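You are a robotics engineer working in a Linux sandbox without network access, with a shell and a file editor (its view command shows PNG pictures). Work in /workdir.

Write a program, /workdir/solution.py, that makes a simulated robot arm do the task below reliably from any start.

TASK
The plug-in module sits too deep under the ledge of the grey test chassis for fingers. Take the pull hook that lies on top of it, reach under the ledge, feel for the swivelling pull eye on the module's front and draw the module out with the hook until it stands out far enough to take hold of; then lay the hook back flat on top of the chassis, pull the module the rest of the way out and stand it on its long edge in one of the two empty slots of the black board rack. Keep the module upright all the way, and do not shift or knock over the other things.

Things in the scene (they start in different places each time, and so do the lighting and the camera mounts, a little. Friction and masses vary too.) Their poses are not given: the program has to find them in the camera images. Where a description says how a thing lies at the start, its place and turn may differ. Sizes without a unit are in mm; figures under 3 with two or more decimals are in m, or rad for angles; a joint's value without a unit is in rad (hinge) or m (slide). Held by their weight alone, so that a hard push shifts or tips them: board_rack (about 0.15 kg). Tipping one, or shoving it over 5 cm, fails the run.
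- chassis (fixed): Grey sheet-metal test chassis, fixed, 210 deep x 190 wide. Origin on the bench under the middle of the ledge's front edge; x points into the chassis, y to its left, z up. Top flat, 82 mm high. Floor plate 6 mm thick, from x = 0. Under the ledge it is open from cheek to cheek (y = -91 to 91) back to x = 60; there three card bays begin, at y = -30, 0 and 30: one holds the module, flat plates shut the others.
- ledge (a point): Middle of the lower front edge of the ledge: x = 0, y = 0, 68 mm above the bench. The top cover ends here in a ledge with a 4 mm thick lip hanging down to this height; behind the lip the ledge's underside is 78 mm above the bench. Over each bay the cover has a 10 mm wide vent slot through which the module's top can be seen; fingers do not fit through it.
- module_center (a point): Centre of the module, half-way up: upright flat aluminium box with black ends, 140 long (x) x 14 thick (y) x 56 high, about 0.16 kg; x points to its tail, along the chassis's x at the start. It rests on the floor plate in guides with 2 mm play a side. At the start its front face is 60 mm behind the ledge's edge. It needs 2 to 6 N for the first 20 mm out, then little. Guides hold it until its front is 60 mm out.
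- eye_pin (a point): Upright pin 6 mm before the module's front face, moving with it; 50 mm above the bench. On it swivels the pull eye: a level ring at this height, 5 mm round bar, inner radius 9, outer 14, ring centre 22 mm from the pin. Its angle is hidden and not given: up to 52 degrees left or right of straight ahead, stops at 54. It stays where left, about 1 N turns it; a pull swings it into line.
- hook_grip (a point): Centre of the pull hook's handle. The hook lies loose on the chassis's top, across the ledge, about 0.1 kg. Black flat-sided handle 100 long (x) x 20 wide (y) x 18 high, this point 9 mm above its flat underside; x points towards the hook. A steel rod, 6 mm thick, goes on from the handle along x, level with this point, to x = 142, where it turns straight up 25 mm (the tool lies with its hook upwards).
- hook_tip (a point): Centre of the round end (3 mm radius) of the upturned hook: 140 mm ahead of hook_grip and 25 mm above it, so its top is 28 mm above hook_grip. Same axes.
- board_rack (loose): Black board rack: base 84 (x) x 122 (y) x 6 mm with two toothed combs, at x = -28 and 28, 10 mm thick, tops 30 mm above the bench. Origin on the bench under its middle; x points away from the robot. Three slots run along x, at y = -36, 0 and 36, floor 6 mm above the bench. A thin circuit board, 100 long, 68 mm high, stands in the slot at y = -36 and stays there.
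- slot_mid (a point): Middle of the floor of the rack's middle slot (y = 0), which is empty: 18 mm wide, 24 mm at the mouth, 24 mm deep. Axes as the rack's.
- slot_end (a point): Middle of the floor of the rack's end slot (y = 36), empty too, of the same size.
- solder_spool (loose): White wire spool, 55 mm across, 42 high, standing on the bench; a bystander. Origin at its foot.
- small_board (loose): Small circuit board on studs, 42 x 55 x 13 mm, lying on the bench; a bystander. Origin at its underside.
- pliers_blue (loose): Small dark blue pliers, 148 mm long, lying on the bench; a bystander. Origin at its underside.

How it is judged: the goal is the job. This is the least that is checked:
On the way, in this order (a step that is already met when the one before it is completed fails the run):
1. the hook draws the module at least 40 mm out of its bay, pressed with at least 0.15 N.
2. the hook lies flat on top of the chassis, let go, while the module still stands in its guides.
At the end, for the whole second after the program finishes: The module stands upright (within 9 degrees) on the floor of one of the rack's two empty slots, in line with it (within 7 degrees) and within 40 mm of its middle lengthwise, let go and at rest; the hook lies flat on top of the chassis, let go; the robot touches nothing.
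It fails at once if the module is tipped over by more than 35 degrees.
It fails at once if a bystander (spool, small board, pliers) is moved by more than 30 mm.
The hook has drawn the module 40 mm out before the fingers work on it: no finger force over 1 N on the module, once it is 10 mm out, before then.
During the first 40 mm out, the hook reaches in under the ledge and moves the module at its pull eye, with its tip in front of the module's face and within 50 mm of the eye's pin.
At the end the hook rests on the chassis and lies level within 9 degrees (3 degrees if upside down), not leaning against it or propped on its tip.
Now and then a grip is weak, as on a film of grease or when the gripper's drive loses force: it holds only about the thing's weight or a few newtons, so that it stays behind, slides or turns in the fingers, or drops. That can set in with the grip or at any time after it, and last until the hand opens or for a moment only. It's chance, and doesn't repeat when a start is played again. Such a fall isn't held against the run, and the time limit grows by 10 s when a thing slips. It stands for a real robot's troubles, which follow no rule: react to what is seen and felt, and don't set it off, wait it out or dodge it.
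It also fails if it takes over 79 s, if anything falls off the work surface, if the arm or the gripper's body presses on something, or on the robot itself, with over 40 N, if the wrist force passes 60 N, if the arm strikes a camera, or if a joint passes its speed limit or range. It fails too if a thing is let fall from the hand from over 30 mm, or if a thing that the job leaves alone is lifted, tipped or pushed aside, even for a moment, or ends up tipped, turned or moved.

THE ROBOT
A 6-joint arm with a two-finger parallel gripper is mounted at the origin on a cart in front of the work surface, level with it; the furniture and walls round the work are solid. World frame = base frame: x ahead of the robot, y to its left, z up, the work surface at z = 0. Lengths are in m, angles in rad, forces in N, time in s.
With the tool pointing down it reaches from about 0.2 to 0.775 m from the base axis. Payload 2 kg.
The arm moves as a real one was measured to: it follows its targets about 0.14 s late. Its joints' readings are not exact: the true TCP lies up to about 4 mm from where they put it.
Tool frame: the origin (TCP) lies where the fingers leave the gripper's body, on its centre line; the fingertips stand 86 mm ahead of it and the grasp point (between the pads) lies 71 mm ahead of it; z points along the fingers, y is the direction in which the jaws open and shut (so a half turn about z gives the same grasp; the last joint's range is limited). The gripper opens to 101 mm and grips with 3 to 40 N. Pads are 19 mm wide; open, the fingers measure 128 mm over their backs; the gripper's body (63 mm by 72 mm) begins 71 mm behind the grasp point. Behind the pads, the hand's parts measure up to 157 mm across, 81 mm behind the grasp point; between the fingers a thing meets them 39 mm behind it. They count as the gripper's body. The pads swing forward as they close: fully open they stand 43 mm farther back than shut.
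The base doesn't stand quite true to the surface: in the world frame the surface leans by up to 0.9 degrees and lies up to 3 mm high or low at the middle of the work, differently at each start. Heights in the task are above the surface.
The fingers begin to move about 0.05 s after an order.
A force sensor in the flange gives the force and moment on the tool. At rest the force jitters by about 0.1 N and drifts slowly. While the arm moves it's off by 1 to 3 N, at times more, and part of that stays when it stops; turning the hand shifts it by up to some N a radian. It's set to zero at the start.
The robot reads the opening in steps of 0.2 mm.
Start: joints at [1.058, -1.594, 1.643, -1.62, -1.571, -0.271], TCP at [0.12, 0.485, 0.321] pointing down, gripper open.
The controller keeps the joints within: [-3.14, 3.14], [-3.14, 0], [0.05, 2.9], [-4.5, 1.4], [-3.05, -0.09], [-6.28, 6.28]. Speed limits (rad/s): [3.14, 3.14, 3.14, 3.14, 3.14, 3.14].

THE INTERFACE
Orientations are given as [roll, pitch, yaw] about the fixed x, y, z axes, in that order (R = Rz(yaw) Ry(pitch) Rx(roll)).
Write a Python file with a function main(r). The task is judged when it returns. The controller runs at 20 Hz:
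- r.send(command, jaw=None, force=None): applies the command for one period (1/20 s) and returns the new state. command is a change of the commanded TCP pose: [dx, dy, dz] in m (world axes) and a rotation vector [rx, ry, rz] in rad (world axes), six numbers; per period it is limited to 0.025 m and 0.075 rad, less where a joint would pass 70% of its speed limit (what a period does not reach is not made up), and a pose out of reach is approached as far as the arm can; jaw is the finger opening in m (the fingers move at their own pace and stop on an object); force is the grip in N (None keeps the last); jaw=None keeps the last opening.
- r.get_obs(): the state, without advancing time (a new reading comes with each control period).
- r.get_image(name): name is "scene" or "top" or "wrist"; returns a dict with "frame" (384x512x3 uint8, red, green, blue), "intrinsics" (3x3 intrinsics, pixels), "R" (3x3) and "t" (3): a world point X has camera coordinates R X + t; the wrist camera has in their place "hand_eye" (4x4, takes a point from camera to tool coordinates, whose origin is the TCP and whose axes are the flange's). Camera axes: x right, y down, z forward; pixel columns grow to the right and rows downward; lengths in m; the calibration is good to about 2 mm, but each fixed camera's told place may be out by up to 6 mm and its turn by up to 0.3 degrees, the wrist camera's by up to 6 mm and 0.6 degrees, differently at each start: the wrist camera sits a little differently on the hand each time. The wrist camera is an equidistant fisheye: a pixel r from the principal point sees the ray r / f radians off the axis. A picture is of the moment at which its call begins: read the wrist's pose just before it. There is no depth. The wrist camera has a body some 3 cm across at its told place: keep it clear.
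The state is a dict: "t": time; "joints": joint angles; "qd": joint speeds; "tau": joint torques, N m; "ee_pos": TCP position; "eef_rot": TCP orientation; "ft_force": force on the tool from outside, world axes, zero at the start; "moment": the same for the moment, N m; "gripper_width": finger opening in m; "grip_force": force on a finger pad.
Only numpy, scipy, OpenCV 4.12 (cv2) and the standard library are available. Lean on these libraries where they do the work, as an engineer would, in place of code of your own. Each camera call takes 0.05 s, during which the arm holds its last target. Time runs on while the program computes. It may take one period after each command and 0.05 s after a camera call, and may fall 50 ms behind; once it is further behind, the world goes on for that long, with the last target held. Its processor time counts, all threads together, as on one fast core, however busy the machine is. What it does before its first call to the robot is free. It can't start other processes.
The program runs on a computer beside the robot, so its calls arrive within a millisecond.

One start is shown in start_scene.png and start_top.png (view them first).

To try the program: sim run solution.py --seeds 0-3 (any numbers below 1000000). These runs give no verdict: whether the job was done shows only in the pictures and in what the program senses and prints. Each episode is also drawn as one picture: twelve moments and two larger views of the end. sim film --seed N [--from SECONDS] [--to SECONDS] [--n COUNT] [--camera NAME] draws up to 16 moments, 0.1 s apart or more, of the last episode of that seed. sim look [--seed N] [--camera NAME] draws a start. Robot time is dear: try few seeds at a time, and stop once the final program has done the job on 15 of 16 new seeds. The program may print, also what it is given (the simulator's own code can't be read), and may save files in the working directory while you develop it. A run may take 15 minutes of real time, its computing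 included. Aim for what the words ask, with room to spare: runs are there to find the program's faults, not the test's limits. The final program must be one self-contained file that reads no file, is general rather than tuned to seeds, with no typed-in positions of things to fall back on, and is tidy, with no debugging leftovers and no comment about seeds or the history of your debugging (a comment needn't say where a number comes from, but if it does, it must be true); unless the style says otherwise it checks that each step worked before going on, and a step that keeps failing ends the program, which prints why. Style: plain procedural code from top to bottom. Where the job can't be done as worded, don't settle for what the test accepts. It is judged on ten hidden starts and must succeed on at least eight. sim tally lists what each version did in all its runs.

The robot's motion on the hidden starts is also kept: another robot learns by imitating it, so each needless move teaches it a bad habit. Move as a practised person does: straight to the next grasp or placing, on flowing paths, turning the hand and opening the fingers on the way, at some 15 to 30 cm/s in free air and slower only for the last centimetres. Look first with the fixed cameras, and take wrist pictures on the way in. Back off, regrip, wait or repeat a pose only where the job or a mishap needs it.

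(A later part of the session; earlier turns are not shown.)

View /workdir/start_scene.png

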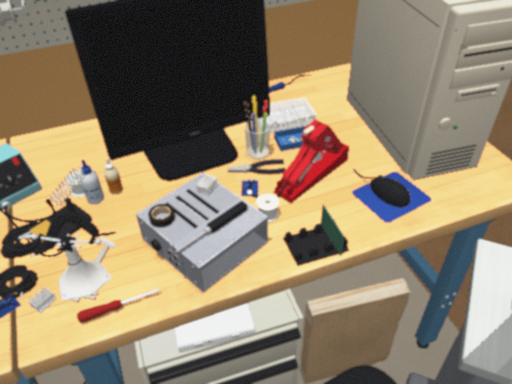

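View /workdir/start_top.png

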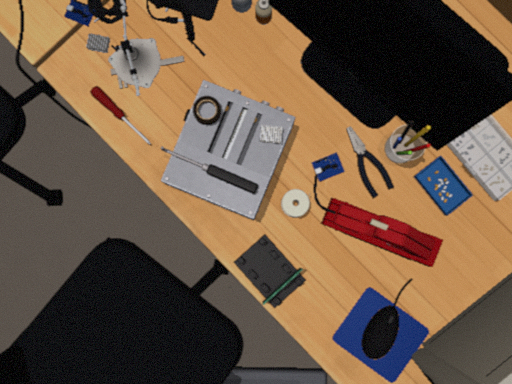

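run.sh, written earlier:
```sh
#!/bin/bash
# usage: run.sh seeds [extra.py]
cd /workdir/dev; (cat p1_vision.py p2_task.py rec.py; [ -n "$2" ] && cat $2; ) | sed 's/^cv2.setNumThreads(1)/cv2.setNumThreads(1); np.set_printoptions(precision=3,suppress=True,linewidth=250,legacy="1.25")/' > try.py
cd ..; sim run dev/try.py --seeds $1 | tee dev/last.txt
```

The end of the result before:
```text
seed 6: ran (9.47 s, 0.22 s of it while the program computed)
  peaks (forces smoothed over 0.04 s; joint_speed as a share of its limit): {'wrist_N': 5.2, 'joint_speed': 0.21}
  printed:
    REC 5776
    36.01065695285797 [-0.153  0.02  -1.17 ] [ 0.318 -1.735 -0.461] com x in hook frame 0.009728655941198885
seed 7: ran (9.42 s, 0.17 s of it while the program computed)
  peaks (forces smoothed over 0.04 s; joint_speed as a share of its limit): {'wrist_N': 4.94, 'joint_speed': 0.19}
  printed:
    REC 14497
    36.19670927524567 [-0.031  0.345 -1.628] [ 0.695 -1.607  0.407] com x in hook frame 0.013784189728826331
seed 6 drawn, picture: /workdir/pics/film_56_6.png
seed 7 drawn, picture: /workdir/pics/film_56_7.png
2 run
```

```bash
cd /workdir/dev && cat p1_vision.py
```

```bash
cd /workdir/dev && cat p2_task.py
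```

```bash
cd /workdir/dev && cat rec.py run.sh show.py t3.py v.py; ls . data | head -150; cd ..; sim tally
```

```text
"""Draw the plug-in module out with the pull hook and stand it in the board rack.

Every frame used here has z up. The "hand" frame has its origin between the shut
fingertips and x towards the wrist camera's side. Lengths are in m.
"""
import cv2
import numpy as np
from scipy.spatial.transform import Rotation

cv2.setNumThreads(1)
MM = 0.001
DEG = np.pi / 180
PERIOD, LAG = 0.05, 0.14            # s

TOP = 82 * MM                       # height of the chassis's top
BAYS = np.array([-30, 0, 30]) * MM
BAY_MOUTH = 60 * MM                 # where the bays, their guides and at first the module begin
TIP = np.array([140, 0, 25]) * MM   # the hook's tip in the hook's frame

# Outlines for the edge fit: low corner, high corner, rounding of the edges (mm), point spacing (mm).
BOXES = {
    "chassis": ((0, -95, 0), (210, 95, 82), 1.0, 8),
    "hook": ((-50, -10, -9), (50, 10, 9), 3.0, 3),
    "rack": ((-42, -61, 0), (42, 61, 6), 0.3, 3),
    "module": ((-62, -7, -28), (62, 7, 28), 0.5, 2),     # the aluminium between its black ends
}

# The estimate: each body's pose in its parent's frame, and one joint covariance.
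NAMES = ["hand", "wrist", "top", "chassis", "hook", "rack", "module"]
SLOT = {name: slice(6 * i, 6 * i + 6) for i, name in enumerate(NAMES)}
POSE = {name: np.eye(4) for name in NAMES}
PARENT = dict.fromkeys(NAMES)
COV = np.eye(6 * len(NAMES))


class Stop(Exception):
    """The job cannot go on."""


# ---------------------------------------------------------------- geometry

def frame(x=0.0, y=0.0, z=0.0, roll=0.0, pitch=0.0, yaw=0.0):
    T = np.eye(4)
    T[:3, :3] = Rotation.from_euler("xyz", [roll, pitch, yaw]).as_matrix()
    T[:3, 3] = x, y, z
    return T


def six(T):
    return np.r_[T[:3, 3], Rotation.from_matrix(T[:3, :3]).as_euler("xyz")]


def carry(T, points):
    return points @ T[:3, :3].T + T[:3, 3]


def heading(yaw):
    return np.array([np.cos(yaw), np.sin(yaw)])


inv = np.linalg.inv
HAND_IN_TOOL = frame(z=86 * MM, roll=np.pi)


def hand_pose(obs):
    return frame(*obs["ee_pos"], *obs["eef_rot"]) @ HAND_IN_TOOL


def pad_rise(opening):
    """How far the fingertips stand back from their shut position; they swing on 55 mm links."""
    link, offset = 55 * MM, 3.3 * MM
    return np.sqrt(link ** 2 - offset ** 2) - np.sqrt(link ** 2 - (opening / 2 + offset) ** 2)


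# ---------------------------------------------------------------- the estimate

def lineage(name):
    return [name] + lineage(PARENT[name]) if name else []


def world(name):
    return world(PARENT[name]) @ POSE[name] if name else np.eye(4)


def in_chassis(name):
    return inv(POSE["chassis"]) @ world(name)


def variances(mm, degrees):
    return np.diag(np.r_[np.broadcast_to(mm, 3) * MM, np.broadcast_to(degrees, 3) * DEG] ** 2)


def place(name, parent, pose, mm, degrees):
    """Set a body's pose afresh, with its standard deviations."""
    PARENT[name], POSE[name] = parent, pose
    COV[SLOT[name], :] = COV[:, SLOT[name]] = 0
    loosen(name, mm, degrees)


def loosen(name, mm, degrees):
    COV[SLOT[name], SLOT[name]] += variances(mm, degrees)


# ---------------------------------------------------------------- pictures

def snap(r, camera):
    obs = r.get_obs()
    shot = r.get_image(camera)
    place("hand", None, hand_pose(obs), 0.2, 0.03)
    if camera == "wrist" and PARENT["wrist"] is None:
        place("wrist", "hand", inv(HAND_IN_TOOL) @ shot["hand_eye"], 3.5, 0.35)
    if camera == "top" and not POSE["top"][2, 3]:
        place("top", None, inv(np.vstack([np.c_[shot["R"], shot["t"]], [0, 0, 0, 1]])), 3.5, 0.18)
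    return {"camera": camera, "image": shot["frame"].astype(np.float32), "K": shot["intrinsics"],
            "opening": obs["gripper_width"]}


def project(view, points):
    p = carry(inv(world(view["camera"])), points)
    if view["camera"] == "wrist":
        off_axis = np.hypot(p[..., 0], p[..., 1]) + 1e-12
        scale = np.arctan2(off_axis, p[..., 2]) / off_axis
    else:
        scale = 1 / p[..., 2]
    return p[..., :2] * scale[..., None] * view["K"][[0, 1], [0, 1]] + view["K"][:2, 2]


def colours(view, pixels):
    return cv2.remap(view["image"], pixels.astype(np.float32), None, cv2.INTER_LINEAR,
                     borderMode=cv2.BORDER_REPLICATE)


def woodiness(rgb):
    """1 on the bench's wood, in light or shade; 0 on grey, black, white, blue and red."""
    red, green, blue = np.moveaxis(rgb, -1, 0)
    return np.clip(((red - blue) / (red + blue + 100) - 0.04) / 0.17, 0, 1) * np.clip((green / (red + 1) - 0.4) / 0.1, 0, 1)


def lightness(rgb):
    """0 on black things, 1 on anything lighter, in light or shade."""
    return np.clip((rgb.mean(-1) - 30) / 100, 0, 1)


def in_sight(view, points, pixels):
    """Which points lie in the picture and are not hidden by the hand."""
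    seen = np.all((pixels > 4) & (pixels < np.array(view["image"].shape[1::-1]) - 5), axis=-1)
    if view["camera"] == "wrist":
        eye, p = POSE["wrist"][:3, 3], carry(inv(POSE["hand"]), points)
        share = (eye[0] - 12 * MM) / np.maximum(eye[0] - p[..., 0], 1e-6)
        _, y, z = np.moveaxis(eye + share[..., None] * (p - eye), -1, 0)
        beside = abs(y) - view["opening"] / 2
        fingers = (z > -3 * MM) & (beside > -5 * MM) & (beside < np.where(z < 20 * MM, 18 * MM, 45 * MM))
        seen &= ~((share < 1) & (fingers | (z > 70 * MM)))
    return seen


def hidden_by(view, name, low, high, points):
    """Which points the camera cannot see for a box (mm) in a body's frame."""
    to_body = inv(world(name))
    eye, p = (to_body @ world(view["camera"]))[:3, 3], carry(to_body, points)
    bounds = [(np.array(corner) * MM - eye) / (p - eye + 1e-12) for corner in (low, high)]
    return np.minimum(*bounds).max(-1) < np.minimum(np.maximum(*bounds).min(-1), 1)


def behind_chassis(view, points):
    return hidden_by(view, "chassis", (-2, -97, 0), (212, 97, 82), points)


def rack_cluttered(view, points):
    """Which points of the rack's base are covered by its combs, its board or the module."""
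    hidden = hidden_by(view, "rack", (-53, -40, 6), (53, -32, 77), points)
    for x in (-28, 28):
        hidden |= hidden_by(view, "rack", (x - 7, -63, 0), (x + 7, 63, 31), points)
    if PARENT["module"]:
        hidden |= hidden_by(view, "module", (-110, -10, -28), (72, 10, 28), points)
    return hidden


def outline(view, name):
    """Points on a body's silhouette and their outward normals, in the body's frame."""
    if name == "hand":
        return fingertip_outline(view["opening"])
    low, high, rounding, spacing = (np.array(v) * MM for v in BOXES[name])
    ends = np.array([low + rounding, high - rounding])
    eye = (inv(world(name)) @ world(view["camera"]))[:3, 3]
    facing = np.array([eye < ends[0], eye > ends[1]])
    points, normals = [], []
    for along, a, b in ((0, 1, 2), (1, 2, 0), (2, 0, 1)):
        for i, j in ((0, 0), (0, 1), (1, 0), (1, 1)):
            steps = np.arange(ends[0, along] + spacing / 2, ends[1, along], spacing)
            if facing[i, a] == facing[j, b]:
                continue
            p = np.zeros((len(steps), 3))
            p[:, along], p[:, a], p[:, b] = steps, ends[i, a], ends[j, b]
            n = np.cross(p - eye, np.eye(3)[along])
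            n *= (np.sign(np.sum(n * (p - ends.mean(0)), 1)) / np.linalg.norm(n, axis=1))[:, None]
            points.append(p + rounding * n)
            normals.append(n)
    return np.vstack(points), np.vstack(normals)


def fingertip_outline(opening):
    """The pads' inner edges and the fingers' ends, as the wrist camera sees them."""
    rise, points, normals = pad_rise(opening), [], []
    for side in (-1, 1):
        for z in np.linspace(1, 12, 8) * MM:
            points.append((-9.5 * MM, side * opening / 2, rise + z))
            normals.append((0, -side, 0))
        for y in np.linspace(4, 9, 5) * MM:
            points.append((9.5 * MM, side * (opening / 2 + y), rise))
            normals.append((0.91, 0, -0.41))
    return np.array(points), np.array(normals)


def edge_offsets(view, name, cov):
    """Look for a body's outline across its predicted place: Jacobian, offsets (px), share found."""
    T = world(name)
    points, normals = outline(view, name)
    points, normals = carry(T, points), normals @ T[:3, :3].T
    pixels = project(view, points)
    seen = in_sight(view, points, pixels) | (name == "hand")
    if name != "chassis":
        seen &= ~behind_chassis(view, points)
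    if name == "rack":
        seen &= ~rack_cluttered(view, points)
    if seen.sum() < 6:
        return np.zeros((0, len(cov))), np.zeros(0), 0.0
    points, normals, pixels = points[seen], normals[seen], pixels[seen]
    slopes = (project(view, points[:, None] + 1e-4 * np.eye(3)) - pixels[:, None]) / 1e-4
    across = np.einsum("nk,nkp->np", normals, slopes)
    across /= np.linalg.norm(across, axis=1, keepdims=True)
    gradient = np.einsum("nkp,np->nk", slopes, across)
    J = np.zeros((len(points), len(cov)))
    for sign, chain in ((1, lineage(name)), (-1, lineage(view["camera"]))):
        for body in chain:
            axes = world(PARENT[body])[:3, :3]
            lever = points - world(body)[:3, 3]
            J[:, SLOT[body]] += sign * np.c_[gradient @ axes, np.cross(lever, gradient) @ axes]
    spread = np.sqrt(np.sum((J @ cov) * J, 1) + 1.0)
    reach = int(np.clip(3 * spread.max(), 4, 30)) + 3
    steps = np.arange(-reach, reach + 1)
    rgb = colours(view, pixels[:, None] + steps[:, None] * across[:, None])
    if name == "module":
        slope = np.linalg.norm(np.diff(np.log(rgb + 30), axis=1), axis=-1)
    else:
        slope = np.diff(lightness(rgb) if name in ("hook", "hand") else woodiness(rgb))
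    rise = slope[:, :-3] + 2 * slope[:, 1:-2] + 2 * slope[:, 2:-1] + slope[:, 3:]
    score = rise * np.exp(-0.5 * (steps[2:-2] / (2.5 * spread[:, None])) ** 2)
    best, rows = np.argmax(score[:, 1:-1], 1) + 1, np.arange(len(points))
    window = np.linalg.norm(np.diff(rgb, axis=1), axis=-1)[rows[:, None], best[:, None] + np.arange(4)] ** 2
    offsets = steps[best + 2] + window @ (np.arange(4) - 1.5) / (window.sum(1) + 1e-9)
    good = score[rows, best] > 0.5
    return J[good], offsets[good], np.mean(good & (abs(offsets) < 1.5))


def fit(view, names, passes=2):
    """Robust Kalman update from the bodies' outlines. Returns the share of each outline that fits."""
    information, moved, cov = inv(COV), np.zeros(len(COV)), COV
    for _ in range(passes):
        found = [edge_offsets(view, name, cov) for name in names]
        J, offsets = np.vstack([f[0] for f in found]), np.concatenate([f[1] for f in found])
        step = np.zeros(len(COV))
        for width in (12, 5, 2.5, 1.2, 0.8):
            weights = 1 / (1 + ((offsets - J @ step) / width) ** 2) ** 2
            posterior = inv(information + (J.T * weights) @ J)
            step = posterior @ (J.T @ (weights * offsets) - information @ moved)
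        for name in NAMES:
            change = step[SLOT[name]]
            POSE[name] = POSE[name].copy()
            POSE[name][:3, :3] = cv2.Rodrigues(change[3:])[0] @ POSE[name][:3, :3]
            POSE[name][:3, 3] += change[:3]
        moved += step
        cov = posterior + 0.03 * COV
    COV[:] = (posterior + posterior.T) / 2
    return {name: f[2] for name, f in zip(names, found)}


# ---------------------------------------------------------------- finding things from above

def plan_view(view, T, xs, ys, z):
    """The picture resampled on a level grid of frame T; rows go with x, columns with y."""
    grid = np.stack(np.meshgrid(xs, ys, [z], indexing="ij"), -1)[:, :, 0]
    return colours(view, project(view, carry(T, grid)))


def match(layers, xs, ys, yaws):
    """Best (score, x, y, yaw) of a pattern. Each layer is a map and its weighted (x0, x1, y0, y1) boxes in mm."""
    cell = (xs[1] - xs[0]) / MM
    radius = max(np.hypot(max(-b[0], b[1]), max(-b[2], b[3])) for _, boxes in layers for b, _ in boxes)
    steps = np.arange(-int(radius / cell) - 1, int(radius / cell) + 2) * cell
    X, Y = np.meshgrid(steps, steps, indexing="ij")
    best = (-np.inf,)
    for yaw in yaws:
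        u, v = X * np.cos(yaw) + Y * np.sin(yaw), Y * np.cos(yaw) - X * np.sin(yaw)
        score = 0
        for image, boxes in layers:
            kernel = 0
            for (x0, x1, y0, y1), weight in boxes:
                depth = np.minimum(np.minimum(u - x0, x1 - u), np.minimum(v - y0, y1 - v))
                kernel = kernel + weight * np.clip(depth / cell + 0.5, 0, 1)
            kernel = (kernel / kernel[kernel > 0].sum()).astype(np.float32)
            score = score + cv2.filter2D(image.astype(np.float32), -1, kernel)
        i, j = np.unravel_index(np.argmax(score), score.shape)
        best = max(best, (score[i, j], xs[i], ys[j], yaw))
    return best


def bordered(x, y, band, depth):
    """Pattern of a rectangle of half-sizes x, y that is low inside, over the given depth, and high in a band round it."""
    outer, core = (x + band) * (y + band), max(x - depth, 0) * max(y - depth, 0)
    inside = (outer - x * y) / (x * y - core)
    boxes = [((-x - band, x + band, -y - band, y + band), 1), ((-x, x, -y, y), -1 - inside)]
    return boxes + [((depth - x, x - depth, depth - y, y - depth), inside)] * bool(core)


def find_chassis_and_rack(view):
    xs, ys = np.arange(0.28, 0.94, 4 * MM), np.arange(-0.40, 0.42, 4 * MM)
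    wood = woodiness(plan_view(view, np.eye(4), xs, ys, TOP))
    score, x, y, yaw = match([(wood, bordered(105, 95, 16, 24))], xs, ys, np.arange(-44, 45, 4) * DEG)
    if score < 0.5:
        raise Stop("the chassis is not to be seen")
    place("chassis", None, frame(x, y, yaw=yaw) @ frame(x=-105 * MM), (12, 12, 2.5), (0.55, 0.55, 3))
    fit(view, ["chassis"], 3)

    rgb = plan_view(view, np.eye(4), xs, ys, 6 * MM)
    red, green, blue = np.moveaxis(rgb, -1, 0)
    board = np.clip((green - red + 5) / 15, 0, 1) * (green > blue)
    bench = (woodiness(rgb) + np.clip((rgb.max(-1) - 60) / 70, 0, 1)) / 2
    layers = [(bench, bordered(42, 61, 10, 61)), (0.5 * board, [((-50, 50, -46, -32), 1)])]
    score, x, y, yaw = match(layers, xs, ys, np.arange(-78, 60, 6) * DEG)
    if score < 0.5:
        raise Stop("the rack is not to be seen")
    x, y, _, _, _, yaw = six(inv(POSE["chassis"]) @ frame(x, y, yaw=yaw))
    place("rack", "chassis", frame(x, y, yaw=yaw), (4, 4, 0.3), (0.1, 0.1, 4))
    fit(view, ["rack"], 3)


def find_hook(view, xs, ys, floor):
    """Look for the black handle lying at a given height in a patch of the chassis's frame."""
    light = lightness(plan_view(view, POSE["chassis"], xs, ys, floor + 14 * MM))
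    score, x, y, yaw = match([(light, bordered(50, 10, 7, 10))], xs, ys, np.arange(-90, 90, 5) * DEG)
    if score < 0.35:
        return False
    if heading(yaw) @ (50 * MM - x, -y) < 0:        # the rod points across the ledge, or in under it
        yaw += np.pi
    place("hook", "chassis", frame(x, y, floor + 9 * MM, yaw=yaw), (3, 3, 0.1), (0.1, 0.1, 3))
    return fit(view, ["hook"], 3)["hook"] > 0.6


def bay_brightness(view):
    """Log brightness, per bay, of what shows through its vent slot at the height of the module's top."""
    strips = [plan_view(view, POSE["chassis"], np.arange(90, 175, 4) * MM, y + np.arange(-3, 4, 1.5) * MM, TOP - 3 * MM)
              for y in BAYS]
    return np.log([np.median(s.mean(-1), 0).max() for s in strips])


def black_edge(view, name, start, stop, z, sign):
    """The x, in a body's frame, at which its centre line first turns from black to light (sign 1)
    or from light to black (sign -1) on the way from start to stop. All in mm; None if it does not."""
    xs = np.linspace(start, stop, 2 * int(abs(stop - start)) + 1)
    strip = np.median(lightness(plan_view(view, world(name), xs * MM, np.linspace(-2, 2, 5) * MM, z * MM)), 1)
    change = sign * (strip[6:] - strip[:-6])
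    if change.max() < 0.25:
        return None
    first = np.argmax(change > 0.7 * change.max())
    weights = np.maximum(change[first:first + 7] - 0.5 * change.max(), 0)
    return weights @ xs[3:-3][first:first + 7] / weights.sum()
```

```text


# ---------------------------------------------------------------- free room on the bench

MAP_X, MAP_Y = np.arange(-280, 150) * MM, np.arange(-350, 200) * MM     # in the chassis's frame
ROOM = {}

# Footprints as discs (x, y, radius): the module about its centre, the hook and fingers about the tip.
MODULE_DISCS = np.array([(x, y, 0) for x in range(-70, 71, 4) for y in (-7, 7)]) * MM
HOOK_DISCS = np.array([(-x, 0, 3 if x < 72 else 10) for x in range(0, 191, 5)]
                      + [(-115, y, 12) for y in (-19, 19)]) * MM


def map_room(view):
    """Map the distance to the chassis, to the rack, to the other things on the bench and to the bench's edge."""
    grid = np.stack(np.meshgrid(MAP_X[::2], MAP_Y[::2], [40 * MM], indexing="ij"), -1)[:, :, 0] + (MM / 2, MM / 2, 0)
    points = carry(POSE["chassis"], grid)
    pixels = project(view, points)
    size = len(MAP_Y), len(MAP_X)
    wood = cv2.resize(woodiness(colours(view, pixels)) * in_sight(view, points, pixels), size)

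    def rectangle(T, x, y):
        mask = np.zeros(wood.shape, np.uint8)
        corners = carry(T, np.array([(x, y, 0), (-x, y, 0), (-x, -y, 0), (x, -y, 0)]) * MM)
        return cv2.fillConvexPoly(mask, np.round((corners[:, 1::-1] - (MAP_Y[0], MAP_X[0])) / MM).astype(np.int32), 1) > 0

    _, labels, stats, _ = cv2.connectedComponentsWithStats((wood > 0.8).astype(np.uint8))
    largest = (labels == 1 + np.argmax(stats[1:, cv2.CC_STAT_AREA])).astype(np.uint8)
    border = np.vstack(cv2.findContours(largest, cv2.RETR_EXTERNAL, cv2.CHAIN_APPROX_SIMPLE)[0])
    bench = cv2.fillConvexPoly(np.zeros_like(largest), cv2.convexHull(border), 1)
    things = cv2.erode(bench, np.ones((11, 11))) * (wood < 0.6)
    things = cv2.morphologyEx(things, cv2.MORPH_OPEN, np.ones((5, 5))) > 0
    chassis, rack = frame(105 * MM), POSE["rack"]
    masks = {"chassis": rectangle(chassis, 105, 95), "edge": bench == 0,
             "rack": rectangle(rack, 42, 61) | rectangle(rack @ frame(y=-36 * MM), 50, 2),
             "others": things & ~rectangle(chassis, 114, 106) & ~rectangle(rack, 48, 67)
                       & ~rectangle(rack @ frame(y=-40 * MM), 60, 14)}
    for name, mask in masks.items():
        ROOM[name] = (cv2.distanceTransform((~mask).astype(np.uint8), cv2.DIST_L2, 0) - 0.5) * MM


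def clearance(things, poses, discs):
    """Least gap to the named things of a footprint carried along poses (x, y, yaw)."""
    poses = np.atleast_2d(poses)[:, None]
    cos, sin = np.cos(poses[..., 2]), np.sin(poses[..., 2])
    x = poses[..., 0] + cos * discs[:, 0] - sin * discs[:, 1]
    y = poses[..., 1] + sin * discs[:, 0] + cos * discs[:, 1]
    cells = (np.stack([y - MAP_Y[0], x - MAP_X[0]], -1) / MM).astype(np.float32)
    return min(np.min(cv2.remap(ROOM[name], cells, None, cv2.INTER_LINEAR, borderMode=cv2.BORDER_REPLICATE)
                      - discs[:, 2]) for name in things)


def first_with_room(options, gaps, wanted):
    """The first option that leaves the wanted gap, or else the roomiest, and its gap."""
    gaps = np.array(gaps)
    best = np.argmax(gaps >= min(wanted, gaps.max() - 0.2 * MM))
    return options[best], gaps[best]


def flat(T):
    return six(T)[[0, 1, 5]]


def standing(pose, lift=0.0):
    """The module upright at (x, y, yaw), at its height on the floor plate plus a lift."""
    return frame(pose[0], pose[1], 34 * MM + lift, yaw=pose[2])


def lane_pose(plan, front):
    """(x, y, yaw) of the module on its way out, swung aside as far as the play in its guides allows."""
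    engaged = max(front + 140 * MM - BAY_MOUTH, MM)
    yaw = np.sign(plan["swing"]) * min(abs(plan["swing"]), 4 * MM / engaged)
    x = front + 70 * MM
    return np.array([x, plan["bay"] + (x - BAY_MOUTH - engaged / 2) * np.tan(yaw), yaw])


def pull_point(plan, front):
    """Where the hook's tip is when it has drawn the module's front to x = front."""
    x, y, yaw = lane_pose(plan, front)
    lead = np.sign(plan["swing"]) * np.interp(front, (0, 40 * MM), (20 * DEG, 0))
    return np.array([x, y]) - 76 * MM * heading(yaw) - 28 * MM * heading(yaw + lead)


def slant_at(plan, tip):
    """The hook's yaw. In a narrow gap it pivots about the fingers as the tip goes sideways."""
    return plan["slant"] + plan["pivot"] * (tip[1] - plan["bay"]) / (115 * MM)


def plan_lane(bay):
    """How to get the hook in and the module out past whatever stands in front of the chassis."""
    options = [{"bay": bay, "swing": swing} for swing in sorted(np.arange(-14, 15) * DEG, key=abs)]
    fronts = np.arange(0, -156, -4) * MM
    gaps = [clearance(["rack", "others"], [lane_pose(p, f) for f in fronts], MODULE_DISCS) for p in options]
    plan, gap = first_with_room(options, gaps, 8 * MM)
    if gap < 0.5 * MM:
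        raise Stop("a bystander stands in the module's only way out, and it may not be moved")
    plan["drawn"] = -28 * MM if plan["swing"] else -44 * MM
    pull = [pull_point(plan, front) for front in np.linspace(30 * MM, plan["drawn"], 5)]
    options, gaps = [], []
    for side in (1, -1):
        corners = np.array([(-15 * MM, bay - side * 40 * MM), (43 * MM, bay - side * 40 * MM),
                            (41 * MM, bay + side * 20 * MM), *pull])
        tips = np.linspace(corners[:-1], corners[1:], 8).reshape(-1, 2)
        for pivot in (0, 1):
            for slant in np.arange(-45, 46, 5) * DEG:
                options.append({**plan, "side": side, "pivot": pivot, "slant": slant})
                poses = np.c_[tips, slant_at(options[-1], tips.T)]
                backed = poses[-1] - np.r_[26 * MM * heading(poses[-1, 2]), 0]
                gaps.append(clearance(["rack", "others"], np.vstack([poses, backed]), HOOK_DISCS))
    order = np.argsort([abs(p["slant"]) + p["pivot"] for p in options], kind="stable")
    plan, hook_gap = first_with_room([options[i] for i in order], np.array(gaps)[order], 8 * MM)
    print("DBG plan", plan, gap, hook_gap)
    if hook_gap < MM:
        raise Stop("the bystanders leave no room to reach in with the hook")
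    return plan


def plan_slot():
    """The module's place in the rack's frame: in the end slot, as near its middle as there is room for."""
    spots = [frame(x * MM, 36 * MM, 34 * MM) for x in (0, -7, 7, -14, 14, -21, 21)]
    gaps = [clearance(["chassis", "others"], flat(POSE["rack"] @ spot), MODULE_DISCS) for spot in spots]
    return first_with_room(spots, gaps, 10 * MM)[0]


def plan_stand(start):
    """The nearest place, and a clear way to it, where the module can stand on the bench."""
    shifts = np.stack(np.meshgrid(np.arange(-20, 71, 10) * MM, np.arange(-120, 81, 10) * MM,
                                  np.arange(-75, 76, 15) * DEG), -1).reshape(-1, 3)
    middle, things = np.array([(-12, 0, 0), (12, 0, 0)]) * MM, ["chassis", "rack", "others"]
    wanted = min(4 * MM, clearance(things, start, MODULE_DISCS) - 0.1 * MM)
    for shift in shifts[np.argsort(np.linalg.norm(shifts * (1, 1, 0.1), axis=1))]:
        way = np.linspace(start, start + shift, 8)
        if clearance(["edge"], way[-1], middle) > 8 * MM and clearance(things, way, MODULE_DISCS) > wanted:
            return way[-1]
    raise Stop("the module has slipped and there is nowhere to stand it for a new grip")


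# ---------------------------------------------------------------- motion and touch

COMMANDED = np.eye(4)           # the hand's commanded pose
WRENCHES = []                   # force and moment of every period so far
ACCELERATION, TURN_RATE = 0.9, 1.0
FAST, BRISK, SLOW, CREEP = 0.28, 0.15, 0.04, 0.012      # m/s
WIDTH = {"hook": 20 * MM, "module": 14 * MM}
FLANGE = np.array([0, 0, 0.31])     # the force sensor in the hand's frame
UP = np.array([0, 0, 1.0])


def send(r, pose, jaw=None):
    """Command the hand towards a pose for one period, inside the controller's step limits."""
    old, new = COMMANDED @ inv(HAND_IN_TOOL), pose @ inv(HAND_IN_TOOL)
    shift, turn = new[:3, 3] - old[:3, 3], Rotation.from_matrix(new[:3, :3] @ old[:3, :3].T).as_rotvec()
    share = 1 / max(1, np.linalg.norm(shift) / 0.021, np.linalg.norm(turn) / 0.068)
    old[:3, 3] += share * shift
    old[:3, :3] = Rotation.from_rotvec(share * turn).as_matrix() @ old[:3, :3]
    COMMANDED[:] = old @ HAND_IN_TOOL
    obs = r.send(share * np.r_[shift, turn], jaw=jaw, force=40)
    WRENCHES.append(np.r_[obs["ft_force"], obs["moment"]])
    return obs


def hold(r, seconds, jaw=None):
    for _ in range(round(seconds / PERIOD)):
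        obs = send(r, COMMANDED, jaw)
    return obs


def fresh_wrench():
    """What has been added to the force and moment in the last third of a second; this cancels the sensor's drift."""
    return WRENCHES[-1] - np.median(WRENCHES[-9:-4], axis=0)


def tip_force(wrench, direction):
    """Force on the hook's tip along a level direction of the chassis, from the moment, which is the finer signal."""
    lever = COMMANDED[:3, :3] @ (carry(POSE["hook"], TIP) - FLANGE)
    axis = np.cross(lever, POSE["chassis"][:3, :2] @ direction)
    return wrench[..., 3:] @ axis / (axis @ axis)


def move(r, base, legs, held="hand", jaw=None, look=None, feel=None, firm=()):
    """Take the hand, or the thing it holds, through poses given in a body's frame, rounding the corners.

    legs are (pose, speed) pairs; the path follows the estimate as pictures improve it.
    feel(leg) is asked every period and look() a few times a second; either may stop the move by naming a reason.
    It also stops when the held thing is "lost", or, on the legs listed in firm, the grip is felt to go "weak".
    Returns the reason, or None on arrival.
    """
    start = six(COMMANDED)

    def targets():
        to_hand = np.eye(4) if held == "hand" else inv(POSE[held])
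        poses = np.array([start] + [six(world(base) @ pose @ to_hand) for pose, _ in legs])
        poses[:, 5] = np.unwrap(poses[:, 5])
        return poses

    goal = aim = targets()
    spans = np.diff(goal, axis=0)
    durations = np.maximum(np.linalg.norm(spans[:, :3], axis=1) / [speed for _, speed in legs],
                           np.linalg.norm(spans[:, 3:], axis=1) / TURN_RATE) + 1e-3
    rates = np.pad(spans / durations[:, None] * (1, 1, 1, 0.25, 0.25, 0.25), ((1, 1), (0, 0)))
    blends = np.maximum(np.linalg.norm(np.diff(rates, axis=0), axis=1) / ACCELERATION, 0.15)
    durations = np.maximum(durations, (blends[:-1] + blends[1:]) / 2)
    corners = blends[0] / 2 + np.r_[0, np.cumsum(durations)]
    end = corners[-1] + blends[-1] / 2
    began, clock, next_look = r.get_obs()["t"], 0.0, 0.15
    while clock < end or abs(goal - aim)[-1, :3].max() > 0.3 * MM:
        clock = min(clock + 1.35 * PERIOD, r.get_obs()["t"] - began + PERIOD)
        phase = (clock - corners) / blends + 0.5
        inside = np.clip(phase, 0, 1)
        ramps = blends * (inside ** 3 - inside ** 4 / 2 + np.maximum(phase - 1, 0))
        aim = aim + 0.35 * (goal - aim)
        obs = send(r, frame(*(start + (-np.diff(ramps) / durations) @ np.diff(aim, axis=0))), jaw)
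        leg = np.searchsorted(corners[1:-1], clock - LAG)
        if held != "hand" and obs["gripper_width"] < WIDTH[held] - 5 * MM:
            return "lost"
        if leg in firm and obs["grip_force"] < 20:
            return "weak"
        reason = feel and feel(leg)
        if not reason and look and next_look <= clock < end:
            next_look = clock + 0.3
            reason = look()
            goal = targets()
        if reason:
            return reason
    return None


def raised(pose, height):
    return frame(z=height) @ pose


def commanded(name="hand"):
    """Where, in the chassis's frame, the hand or the thing it holds is being sent."""
    return inv(POSE["chassis"]) @ COMMANDED @ (np.eye(4) if name == "hand" else POSE[name])


def observe(r, names):
    """Take a wrist picture and refine the estimate of the named bodies."""
    view = snap(r, "wrist")
    loosen("chassis", 0.3, 0.02)
    view["fits"] = fit(view, names, 3)
    return view


def grip(r, name):
    """Close on a thing. If it is there it now moves with the hand, squared up by the pads."""
    obs = hold(r, 0.15, jaw=0.0)
    for _ in range(20):
        previous, obs = obs, hold(r, PERIOD)
        if abs(obs["gripper_width"] - previous["gripper_width"]) < 0.1 * MM:
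            break
    if abs(obs["gripper_width"] - WIDTH[name]) > 3 * MM:
        return False
    x, _, z, _, pitch, _ = six(inv(hand_pose(obs)) @ world(name))
    place(name, "hand", frame(x, 0, z, pitch=pitch), (0.05, 0.4, 0.05), (0.05, 0.05, 0.3))
    return True


def release(r, name, floor):
    """Open the hand; the thing then stands level on a floor at the given height."""
    hold(r, 0.1)
    x, y, yaw = flat(commanded(name))
    hold(r, 0.25, jaw=WIDTH[name] + 18 * MM)
    height = floor + BOXES[name][1][2] * MM
    place(name, "chassis", frame(x, y, height, yaw=yaw), (1, 1, 0.3), (0.2, 0.2, 1))


def lower_until_touch(r, base, pose, name, newtons):
    """Set down a thing that may have shifted in the fingers."""
    legs = [(raised(pose, -1.5 * MM), CREEP)]
    if (inv(world(base) @ pose) @ COMMANDED @ POSE[name])[2, 3] > 6 * MM:
        legs.insert(0, (raised(pose, 4 * MM), 0.025))
    reason = move(r, base, legs, name, feel=lambda leg: fresh_wrench()[2] > newtons and "touch")
    if reason == "touch":
        send(r, hand_pose(r.get_obs()))
        return None
    return reason


# ---------------------------------------------------------------- work with the hook

GRASPABLE = -24 * MM                            # the module's front, out far enough for the fingers
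HOOK_HOLD = frame(25 * MM, 0, -5.5 * MM)        # the fingertips on the handle, by the hook's centre of mass
Z_UNDER, Z_FEEL, Z_HOOKED, Z_CLEAR = np.array([39.5, 52, 58, 132]) * MM     # heights of the hook's tip


def tip_at(plan, xy, z):
    return frame(*xy, z, yaw=slant_at(plan, xy)) @ frame(*-TIP)


def tip_now():
    return carry(commanded("hook"), TIP)


def hook_slide(view):
    """How far ahead of its estimated place the black handle is seen to end; None if it is not seen."""
    end = black_edge(view, "hook", 34, 110, 6.5, 1)
    return None if end is None else (end - 51.5) * MM


def watch_hook(r, state):
    """Keep the chassis in view, and tell whether the handle has moved in the fingers."""
    slide = hook_slide(observe(r, ["chassis"]))
    first = state.setdefault("first slide", slide)
    if slide is None or first is None or abs(slide - first) > 1.5 * MM:
        print("DBG hook slipped", r.get_obs()["t"], slide, state)
        state["slide"] = slide or 0.0
        return "slipped"
    return None


def reach_for_hook(r):
    """Come down over the handle, refining the estimate. Returns what the vent slots showed on the way."""
    vents = []

    def look():
        offset = (inv(world("hook")) @ hand_pose(r.get_obs()))[:3, 3]
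        distance = np.hypot(*offset[:2])
        if distance < 0.16 and offset[2] > 20 * MM:
            view = observe(r, ["chassis", "hook", "hand"] if distance < 0.06 else ["chassis", "hook"])
            vents.append(bay_brightness(view))
< truncated lines 322-363 >
...nt("DBG touch", r.get_obs()["t"], tip - pin, ring - pin)
    legs = [(tip_at(plan, tip, Z_UNDER), 0.06), (tip_at(plan, ring, Z_UNDER), 0.06), (tip_at(plan, ring, Z_HOOKED), 0.035)]
    return move(r, "chassis", legs, "hook", look=lambda: watch_hook(r, state), firm=(0, 1, 2),
                feel=lambda leg: leg == 2 and fresh_wrench()[2] < -3 and "missed")


def pull(r, plan, state):
    """Draw the module out. Its connector must be felt to hold back at first, or the hook is not in the eye."""
    start, idle, first = state["front"], np.median(WRENCHES[-6:], axis=0), len(WRENCHES)
    fronts = np.linspace(max(start - 24 * MM, plan["drawn"]), plan["drawn"], 5)
    legs = [(tip_at(plan, pull_point(plan, front), Z_HOOKED), 0.1 if i else 0.05) for i, front in enumerate(fronts)]

    def feel(leg):
        tugs = tip_force(np.array(WRENCHES[first:]) - idle, (1, 0))
        if leg > 0 and start > BAY_MOUTH - 8 * MM and np.sum(tugs > 1.0) < 2:
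            return "missed"
        return tugs[-1] > 15 and "jammed"

    reason = move(r, "chassis", legs, "hook", look=lambda: watch_hook(r, state), feel=feel, firm=(0,))
    print("DBG pull", reason, r.get_obs()["t"], tip_force(np.array(WRENCHES[first:]) - idle, (1, 0)).max())
    if reason != "missed":
        state["front"] = min(start, tip_now()[0] + 34 * MM + state.get("slide", 0))
    return reason


def draw_module(r, plan, state):
    """From the hook in hand to the module standing out. Returns what went wrong, if anything."""
    y = plan["bay"] - plan["side"] * 40 * MM
    inner = np.array([state["front"] - 17 * MM, y])
    outer = np.array([min(inner[0], -15 * MM), y])
    legs = way_out() + [(tip_at(plan, outer, Z_CLEAR), FAST), (tip_at(plan, outer, Z_FEEL), BRISK),
                            (tip_at(plan, inner, Z_FEEL), 0.1)]
    for _ in range(3):
        reason = move(r, "chassis", legs, "hook", look=lambda: watch_hook(r, state), firm=range(len(legs)))
        reason = reason or feel_for_eye(r, plan, state) or pull(r, plan, state)
        if reason != "missed":
            return reason
        print("The hook missed the eye; feeling for it again.")
        legs = [(tip_at(plan, tip_now()[:2], Z_UNDER), 0.06), (tip_at(plan, inner, Z_UNDER), 0.08),
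                (tip_at(plan, inner, Z_FEEL), 0.05)]
    return "missed"


def lay_hook_back(r, state, rest):
    """Free the hook and lay it on the chassis's top. Returns False if it was lost on the way."""
    pose, legs = commanded("hook"), []
    if np.linalg.norm((pose - rest)[:2, 3]) < 15 * MM:
        rest = frame(*pose[:2, 3], rest[2, 3], yaw=flat(pose)[2])
    else:
        legs = way_out()
        if abs(tip_now()[2] - Z_HOOKED) < MM:       # ease off the ring before going down
            ease = frame(4 * MM)
            legs = [(ease @ raised(pose, -2 * MM), SLOW)] + [(ease @ p, speed) for p, speed in legs]
        legs.append((raised(rest, 16 * MM), FAST))
    if "slide" in state:                            # it may hang askew: carry it higher and feel for the top
        legs = [(raised(p, 15 * MM) if p[2, 3] > TOP else p, speed) for p, speed in legs]
        reason = (legs and move(r, "chassis", legs, "hook")) or lower_until_touch(r, "chassis", rest, "hook", 4)
    else:
        legs.append((raised(rest, 0.7 * MM), SLOW))
        reason = move(r, "chassis", legs, "hook", look=lambda: watch_hook(r, state),
                      feel=lambda leg: leg == len(legs) - 1 and fresh_wrench()[2] > 5 and "touch")
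        if reason == "slipped":
            return lay_hook_back(r, state, rest)
        if reason == "touch":
            send(r, hand_pose(r.get_obs()))
    if reason == "lost":
        return False
    release(r, "hook", TOP)
    slide = hook_slide(snap(r, "wrist"))
    print("DBG laid", reason, slide, r.get_obs()["t"])
    if slide is not None:
        POSE["hook"] = POSE["hook"] @ frame(slide)
    return slide is not None and abs(slide) < 30 * MM


def search_for_hook(r):
    """Rise clear and look for the hook, on the chassis and then on the bench, round where it was last held."""
    x, y, yaw = flat(commanded())
    lookout = frame(x, y, 0.21, yaw=yaw) @ frame(-40 * MM)
    move(r, "chassis", [(frame(x, y, 0.16, yaw=yaw), BRISK), (lookout, BRISK)], jaw=42 * MM)
    view = observe(r, ["chassis"])
    xs, ys = (np.arange(-150, 151, 3) * MM + centre for centre in (x, y))
    if find_hook(view, xs, ys, TOP) and POSE["hook"][0, 3] > 0:
        return
    if find_hook(view, xs, ys, 0.0) and clearance(["edge"], flat(POSE["hook"]), np.array([(25 * MM, 0, 0)])) > 0:
        return
    raise Stop("the hook slipped from the fingers and is not to be found")


# ---------------------------------------------------------------- work with the module

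def module_end(view, end, start=44):
    """How far the module's front (end -1) or tail (end 1) is from its estimated place along it; None if unseen."""
    edge = black_edge(view, "module", end * start, end * 110, 28, -1)
    return None if edge is None else (edge - end * 62) * MM


def in_bay(pose):
    """Whether the tail of the module at (x, y, yaw) is still over the floor plate."""
    tail = pose[:2] + 70 * MM * heading(pose[2])
    return tail[0] > 0 and abs(tail[1]) < 91 * MM


def module_hold():
    """The fingertips on the module's top, over its centre or as near to it as the ledge allows."""
    x, _, yaw = flat(POSE["module"])
    return frame(min(0, (-16 * MM - x) / np.cos(yaw)), 0, 12 * MM)


def reach_for_module(r):
    """Rise from the hook and come down over the module's front. Returns the x at which that is seen, or None."""
    fronts = []

    def look():
        above = six(inv(world("module")) @ hand_pose(r.get_obs()))
        if abs(above[1]) > 12 * MM or abs(above[5]) > 25 * DEG:
            observe(r, ["chassis"])
            return
        view = observe(r, ["chassis", "module"])
        shift = module_end(view, -1, (POSE["module"][0, 3] + 12 * MM) / MM)
        print("DBG module", view["fits"], shift, six(POSE["module"]) * 1000)
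        if shift is not None and view["fits"]["module"] > 0.4:
            fronts.append(POSE["module"][0, 3] + shift - 70 * MM)

    grasp, here = module_hold(), commanded()
    clear = inv(POSE["module"]) @ raised(here, max(TOP + 36 * MM - here[2, 3], 0))
    legs = [(clear, BRISK), (raised(grasp, 72 * MM), FAST), (raised(grasp, 20 * MM), BRISK), (grasp, 0.06)]
    if move(r, "module", legs, jaw=36 * MM, look=look, feel=lambda leg: leg > 1 and fresh_wrench()[2] > 8 and "touch"):
        send(r, raised(hand_pose(r.get_obs()), 4 * MM))
    if not fronts:
        return None
    POSE["module"] = POSE["module"] @ frame(np.median(fronts) + 70 * MM - POSE["module"][0, 3])
    return np.median(fronts)


def carry_legs(plan, slot):
    """Legs, in the chassis's frame, out of the bay, round the chassis's corner and to above the slot."""
    start, goal = flat(commanded("module")), flat(slot)
    legs, front = [], start[0] - 70 * MM
    if in_bay(start):
        fronts = [f for f in np.arange(-36, -70, -6) * MM if f < front - 2 * MM and plan["swing"]] + [-152 * MM]
        legs = [(standing(lane_pose(plan, f), 1.5 * MM), BRISK) for f in fronts]
        legs.insert(0, (standing(lane_pose(plan, front - 3 * MM), 1.5 * MM), SLOW))
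        start = lane_pose(plan, fronts[-1])
    way = [start, goal]
    if clearance(["chassis"], np.linspace(start, goal, 30)[3:-1], MODULE_DISCS) < 7 * MM:
        yaw = (start[2] + goal[2]) / 2
        way.insert(1, np.r_[np.array([-14 * MM, np.sign(goal[1]) * 108 * MM]) - 70 * MM * heading(yaw), yaw])
    swept = np.linspace(way[:-1], way[1:], 20).reshape(-1, 3)
    lift = 36 * MM if clearance(["others"], swept, MODULE_DISCS) > 12 * MM else 56 * MM
    return legs + [(standing(pose, lift), 0.2) for pose in way]


def watch_module(r, state):
    """Keep the rack in view, and tell whether the module has moved in the fingers."""
    loosen("rack", (0.6, 0.6, 0.1), 0.03)
    view = observe(r, ["chassis", "rack"] if "slipped" in state else ["chassis", "rack", "module"])
    end = -1 if behind_chassis(view, carry(world("module"), np.array([72, 0, 28]) * MM)) else 1
    if "slipped" in state or (end == -1 and POSE["module"][0, 3] < 20 * MM):
        return None
    shift = module_end(view, end)
    print("DBG carry", r.get_obs()["t"], end, shift, np.array(list(view["fits"].values())), six(inv(world("rack")) @ world("module")) * 1000)
    if shift is None or abs(shift) > 4 * MM or abs(shift - state.setdefault(end, shift)) > 1.5 * MM:
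        state["slipped"] = True
        return "slipped"
    return None


def seat_module(r, slot, state):
    """Lower the module to the slot's floor. If it catches on the step in the slot's mouth, try a little to either side."""
    for nudge in (0, 1.5 * MM, -1.5 * MM):
        target = slot @ frame(y=nudge)
        legs = [(raised(target, 13 * MM), 0.035), (raised(target, 5 * MM), 0.06), (raised(target, -3 * MM), CREEP)]
        if nudge:
            legs.insert(0, (raised(target, 24 * MM), SLOW))
        reason = "slipped" in state or move(
            r, "rack", legs, "module", look=lambda: watch_module(r, state),
            feel=lambda leg: fresh_wrench()[2] > (3 if leg == len(legs) - 1 else 6) and "touch")
        if "slipped" in state:
            return lower_until_touch(r, "rack", target, "module", 10)
        if reason != "touch":
            return reason
        send(r, hand_pose(r.get_obs()))
        print("DBG seat", r.get_obs()["t"], six(inv(POSE["rack"] @ slot) @ commanded("module")) * 1000)
        if (inv(POSE["rack"] @ slot) @ commanded("module"))[2, 3] < 8 * MM:
            return None
        print("The module caught in the slot's mouth; trying again.")
    raise Stop("the module does not go into the slot")


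def carry_module(r, plan):
    """From the module in hand to the module on the slot's floor. Returns what went wrong, if anything."""
    slot, state = plan_slot(), {}
    legs = [(inv(POSE["rack"]) @ pose, speed) for pose, speed in carry_legs(plan, POSE["rack"] @ slot)]
    legs.append((raised(slot, 29 * MM), 0.08))
    reason = move(r, "rack", legs, "module", look=lambda: watch_module(r, state), firm=range(len(legs)))
    if reason in ("weak", "slipped") and clearance(["rack"], flat(commanded("module")), MODULE_DISCS) < 0:
        state["slipped"] = True         # already over the rack, so the slot is the nearest place to set it down
        reason = move(r, "rack", [(raised(slot, 34 * MM), 0.06)], "module")
    return reason or seat_module(r, slot, state)


def set_module_down(r, plan):
    """After a slip, put the module where it stands by itself: back in its guides, or else on the bench."""
    pose = flat(commanded("module"))
    if in_bay(pose - (12 * MM, 0, 0)):
        fronts = np.r_[np.arange(pose[0] - 60 * MM, plan["drawn"], 10 * MM), max(pose[0] - 70 * MM, plan["drawn"])]
        return move(r, "chassis", [(standing(lane_pose(plan, f), 0.3 * MM), 0.08) for f in fronts], "module")
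    legs = []
    if in_bay(pose + (8 * MM, 0, 0)):
        pose = lane_pose(plan, -152 * MM)
        legs = [(standing(pose, 1.5 * MM), 0.08)]
    spot = standing(plan_stand(pose), -6 * MM)
    legs.append((raised(spot, min(commanded("module")[2, 3] - spot[2, 3], 20 * MM)), 0.1))
    return move(r, "chassis", legs, "module") or lower_until_touch(r, "chassis", spot, "module", 10)


def regrip_module(r):
    """Let go, see where the module stands and move the open fingers along it to the best hold."""
    inside = in_bay(flat(commanded("module")) if PARENT["module"] == "hand" else flat(POSE["module"]))
    if PARENT["module"] == "hand":
        release(r, "module", 6 * MM if inside else 0.0)
    view = observe(r, ["chassis"])
    shift = module_end(view, -1, (POSE["module"][0, 3] + 8 * MM) / MM) if inside else module_end(view, 1, 20)
    if shift is None:
        raise Stop("the module is no longer to be seen where it stood")
    POSE["module"] = POSE["module"] @ frame(shift)
    move(r, "module", [(module_hold(), 0.08)], jaw=32 * MM)


# ---------------------------------------------------------------- the job

def do_job(r):
    # Find everything with the top camera; the wrist camera refines it on the way in.
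    COMMANDED[:] = hand_pose(r.get_obs())
    top = snap(r, "top")
    find_chassis_and_rack(top)
    if not find_hook(top, np.arange(-30, 240, 3) * MM, np.arange(-125, 125, 3) * MM, TOP):
        raise Stop("the hook does not lie on the chassis")
    map_room(top)
    vents = [bay_brightness(top)] + reach_for_hook(r)
    plan = plan_lane(BAYS[np.argmax(np.sum(vents, axis=0))])
    rest, front = POSE["hook"].copy(), BAY_MOUTH

    # Draw the module out with the hook and lay the hook back.
    for _ in range(6):
        state, reason = {"front": front}, None
        if not grip(r, "hook"):
            reason = "lost"
        elif front > GRASPABLE:
            reason = draw_module(r, plan, state)
        if reason == "lost" or not lay_hook_back(r, state, rest):
            reason = "lost"
            search_for_hook(r)
        if reason == "missed":
            raise Stop("the hook does not find the pull eye")
        if state["front"] <= GRASPABLE and POSE["hook"][2, 3] > TOP:
            place("module", "chassis", standing(lane_pose(plan, state["front"])), (0.5, 2.5, 0.3), (0.3, 0.1, 2))
            seen = reach_for_module(r)
            if seen is not None and seen < GRASPABLE + 4 * MM:
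                break
            reason, state["front"] = "the module does not stand out", BAY_MOUTH if seen is None else seen
        print(f"Taking a new grip on the hook ({reason}).")
        front = state["front"]
        reach_for_hook(r)
    else:
        raise Stop("the hook keeps failing to draw the module out")

    # Pull the module the rest of the way out and stand it in the rack.
    for _ in range(5):
        if grip(r, "module"):
            reason = carry_module(r, plan)
            if not reason:
                break
            print(f"Taking a new grip on the module ({reason}).")
            if (reason == "lost" or set_module_down(r, plan)) and not in_bay(flat(commanded("module"))):
                raise Stop("the module fell from the fingers")
        else:
            hold(r, 0.3, jaw=36 * MM)
        regrip_module(r)
    else:
        raise Stop("the module keeps slipping")

    # Let go, rise clear and check the result.
    release(r, "module", 6 * MM)
    move(r, "chassis", [(raised(commanded(), 60 * MM), BRISK)])
    view = observe(r, ["rack", "module"])
    x, y, yaw = flat(inv(POSE["rack"]) @ POSE["module"])
    print("DBG end", view["fits"], x, y, yaw / DEG, module_end(view, 1), r.get_obs()["t"])
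    if view["fits"]["module"] < 0.5 or abs(y - 36 * MM) > 4 * MM:
        raise Stop("the module does not stand in the slot")
    print("The module stands in the rack's end slot and the hook lies on the chassis.")


def main(r):
    try:
        do_job(r)
    except Stop as reason:
        print("Stopped:", reason)
```

```text


import pickle as _pk
_main = main
class _Rec:
    def __init__(s, r): s.r = r; s.n = 0; s.f = None
    def get_obs(s): return s.r.get_obs()
    def put(s, x): _pk.dump(x, s.f); s.f.flush()
    def send(s, c, jaw=None, force=None):
        force = WEAK(s, jaw, force)
        o = s.r.send(c, jaw=jaw, force=force); s.put(("log", (o, COMMANDED.copy(), dict(POSE), dict(PARENT)))); s.n += 1; return o
    def get_image(s, n):
        o = s.r.get_obs(); c = s.r.get_image(n)
        if s.f is None:
            tag = "%d" % (abs(c["t"][0]) * 1e6); print("REC", tag); s.f = open("/workdir/dev/data/r_%s.pkl" % tag, "wb")
        s.put(("pics", (n, o, c, s.n))); return c
def WEAK(s, jaw, force): return force
def main(r):
    R = _Rec(r)
    _main(R)
    R.send(np.zeros(6))
#!/bin/bash
# usage: run.sh seeds [extra.py]
cd /workdir/dev; (cat p1_vision.py p2_task.py rec.py; [ -n "$2" ] && cat $2; ) | sed 's/^cv2.setNumThreads(1)/cv2.setNumThreads(1); np.set_printoptions(precision=3,suppress=True,linewidth=250,legacy="1.25")/' > try.py
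cd ..; sim run dev/try.py --seeds $1 | tee dev/last.txt
import sys
from v import *
exec(open('p1_vision.py').read())
exec(open('t1.py').read().split("import p1_vision as S, time\nfrom p1_vision import *")[1].split("if __name__")[0])
E=load(sys.argv[1]); t0,t1=float(sys.argv[2]),float(sys.argv[3]); mode=sys.argv[4]; every=int(sys.argv[5]) if len(sys.argv)>5 else 1
if 'l' in mode:
  for o,c,P,Q in E['log'][::every]:
    if t0<=o['t']<=t1:
        C=inv(P['chassis']); H=C@hand_pose(o); held=[n for n in('hook','module') if Q[n]=='hand']
        p=H[:3,3] if not held else carry(H@P[held[0]],TIP if held[0]=='hook' else np.zeros(3))
        print('%.2f'%o['t'],held,p*1000,f6(H)[3:],'F',C[:3,:3]@o['ft_force'],'M',C[:3,:3]@o['moment']*10,'w %.1f g %.0f'%(o['gripper_width']*1000,o['grip_force']))
if 'p' in mode:
  L=[]
  for n,o,c,i in E['pics']:
    if n=='wrist' and t0<=o['t']<=t1:
        _,_,P,Q=E['log'][min(i,len(E['log'])-1)]; POSE.update(P); PARENT.update(Q); POSE['hand']=hand_pose(o)
        v=dict(camera=n,image=c['frame'].astype('f4'),K=c['intrinsics'],opening=o['gripper_width'])
        im=draw(v,['chassis','rack','hook']+['module']*bool(Q['module']),2); im=cv2.resize(im,(640,480),interpolation=cv2.INTER_AREA); cv2.putText(im,'%.2f'%o['t'],(5,20),0,.7,(255,0,0),2); L.append(im)
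  L=L[::every] if 'l' not in mode else L
  print(len(L)); save('a',grid(L[:12],3))
import sys,re
from v import *
src=open('p1_vision.py').read()+open('p2_task.py').read()
exec(src.replace('print("DBG plan", plan, gap, hook_gap)','plan["g"]=np.array([gap,hook_gap])*1000'))
exec(open('t1.py').read().split("import p1_vision as S, time\nfrom p1_vision import *")[1].split("if __name__")[0])
import time
L=[]
for i,d in enumerate(D):
    reset(); t=time.time(); v=snap(R(d['obs'],d['top']),'top'); find_chassis_and_rack(v); ok=find_hook(v, np.arange(-30, 240, 3) * MM, np.arange(-125, 125, 3) * MM, TOP)
    t0=time.time(); map_room(v); t1=time.time(); bay=BAYS[np.argmax(bay_brightness(v))]
    im=plan_view(v,POSE['chassis'],MAP_X,MAP_Y,.04).astype('u1'); im[abs(ROOM['others'])<=.0011]=(255,0,255); im[(ROOM['edge']>0)&(ROOM['edge']<.002)]=(0,0,255)
    try:
        p=plan_lane(bay); t2=time.time(); sl=plan_slot()
        st=lane_pose(p,-.152)
        try: sp=(plan_stand(st)-st)*[1e3,1e3,57.3]
        except Stop: sp=None
        print(i,ok,round(flat(POSE['hook'])[2]/DEG),bay,'swing',round(p['swing']/DEG),'slant',round(p['slant']/DEG),p['side'],p['pivot'],p['g'],sl[0,3]*1000,round(1000*clearance(['chassis','others'],flat(POSE['rack']@sl),MODULE_DISCS)),sp,np.array([t0-t,t1-t0,t2-t1,time.time()-t2]))
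    except Stop as e: print(i,e)
    L.append(im[::-1,::-1][60:350,100:480])
save('a',grid([L[i] for i in (0,12,16,17,21,22,23,24,25,27,28,31,33,36,37,39)],4))
import pickle,glob,cv2,numpy as np
D=[pickle.load(open(f,'rb')) for f in sorted(glob.glob('/workdir/dev/data/s_*.pkl'))]
def rect(c,z,x0,x1,y0,y1,res):
    # view: up=+x, left=+y
    xs=np.arange(x1,x0,-res); ys=np.arange(y1,y0,-res)
    X,Y=np.meshgrid(xs,ys,indexing='ij')
    P=np.stack([X,Y,np.full_like(X,z)],-1)@c['R'].T+c['t']
    p=P@c['intrinsics'].T
    return cv2.remap(c['frame'],(p[...,0]/p[...,2]).astype('f4'),(p[...,1]/p[...,2]).astype('f4'),cv2.INTER_CUBIC)
def save(n,im): cv2.imwrite('/workdir/pics/'+n+'.png',im[...,::-1])
def grid(L,n):
    L=list(L)
    while len(L)%n: L.append(L[0]*0)
    return np.vstack([np.hstack(L[i:i+n]) for i in range(0,len(L),n)])
if __name__=='__main__':
    save('a',grid([rect(d['top'],0.082,0.3,0.8,-0.15,0.35,0.00115) for d in D],4))
    save('b',grid([rect(d['top'],0.082,0.33,0.8,-0.12,0.32,0.0005) for d in D[:2]]+[rect(d['scene'],0.082,0.33,0.8,-0.12,0.32,0.0005) for d in D[:2]],2))
    print([-d['scene']['R'].T@d['scene']['t'] for d in D[:3]],[-d['top']['R'].T@d['top']['t'] for d in D[:3]])

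def load(tag):
    E=dict(log=[],pics=[]); f=open('/workdir/dev/data/r_%s.pkl'%tag,'rb')
    while True:
        try: k,x=pickle.load(f)
        except Exception: return E
        E[k].append(x)
.:
com.py
data
ex.py
grab.py
last.txt
looks.txt
p1_vision.py
p2_task.py
rec.py
run.sh
show.py
t1.py
t2.py
t3.py
t4.py
t5.py
t6.py
t7.py
top.py
try.py
v.py
v2.py
v3.py
v4.py
v5.py
x.py

data:
ex.pkl
r_14497.pkl
r_36457.pkl
r_37406.pkl
r_39297.pkl
r_41108.pkl
r_41210.pkl
r_48863.pkl
r_5776.pkl
r_9390.pkl
r_crash5.pkl
r_ok1.pkl
r_weak1.pkl
s_000.pkl
s_001.pkl
s_002.pkl
s_003.pkl
s_004.pkl
s_005.pkl
s_006.pkl
s_007.pkl
s_008.pkl
s_009.pkl
s_010.pkl
s_011.pkl
s_012.pkl
s_013.pkl
s_014.pkl
s_015.pkl
s_016.pkl
s_017.pkl
s_018.pkl
s_019.pkl
s_020.pkl
s_021.pkl
s_022.pkl
s_023.pkl
s_024.pkl
s_025.pkl
s_026.pkl
s_027.pkl
s_028.pkl
s_029.pkl
s_030.pkl
s_031.pkl
s_032.pkl
s_033.pkl
s_034.pkl
s_035.pkl
s_036.pkl
s_037.pkl
s_038.pkl
s_039.pkl
version 1, dev/grab.py: 40 runs, on seeds 0-15,17,20-21,23,25-27,30-32,37,41-42,44-45,48-50,52-53,58,60,62-63; peak wrist force 0 N, highest fall 0 mm, largest shift of a thing to be left alone 0 mm
version 2, dev/ex.py: 1 runs, on seeds 0; peak wrist force 2 N, highest fall 0 mm, largest shift of a thing to be left alone 0 mm
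version 3, dev/try.py: 1 runs, on seeds 0; peak wrist force 1 N, highest fall 0 mm, largest shift of a thing to be left alone 0 mm
version 4, dev/try.py: 1 runs, on seeds 0; peak wrist force 6 N, highest fall 0 mm, largest shift of a thing to be left alone 0 mm
version 5, dev/try.py: 1 runs, on seeds 0; peak wrist force 62 N, highest fall 0 mm, largest shift of a thing to be left alone 0 mm
version 6, dev/x.py: 2 runs, on seeds 0; peak wrist force 63 N, highest fall 0 mm, largest shift of a thing to be left alone 0 mm
version 7, dev/try.py: 4 runs, on seeds 0-2,12; peak wrist force 27 N, highest fall 0 mm, largest shift of a thing to be left alone 4 mm
version 8, dev/try.py: 4 runs, on seeds 2-5; peak wrist force 64 N, highest fall 0 mm, largest shift of a thing to be left alone 0 mm
version 9, dev/try.py: 2 runs, on seeds 6-7; peak wrist force 5 N, highest fall 0 mm, largest shift of a thing to be left alone 0 mm
The program as it stands hasn't run.
```

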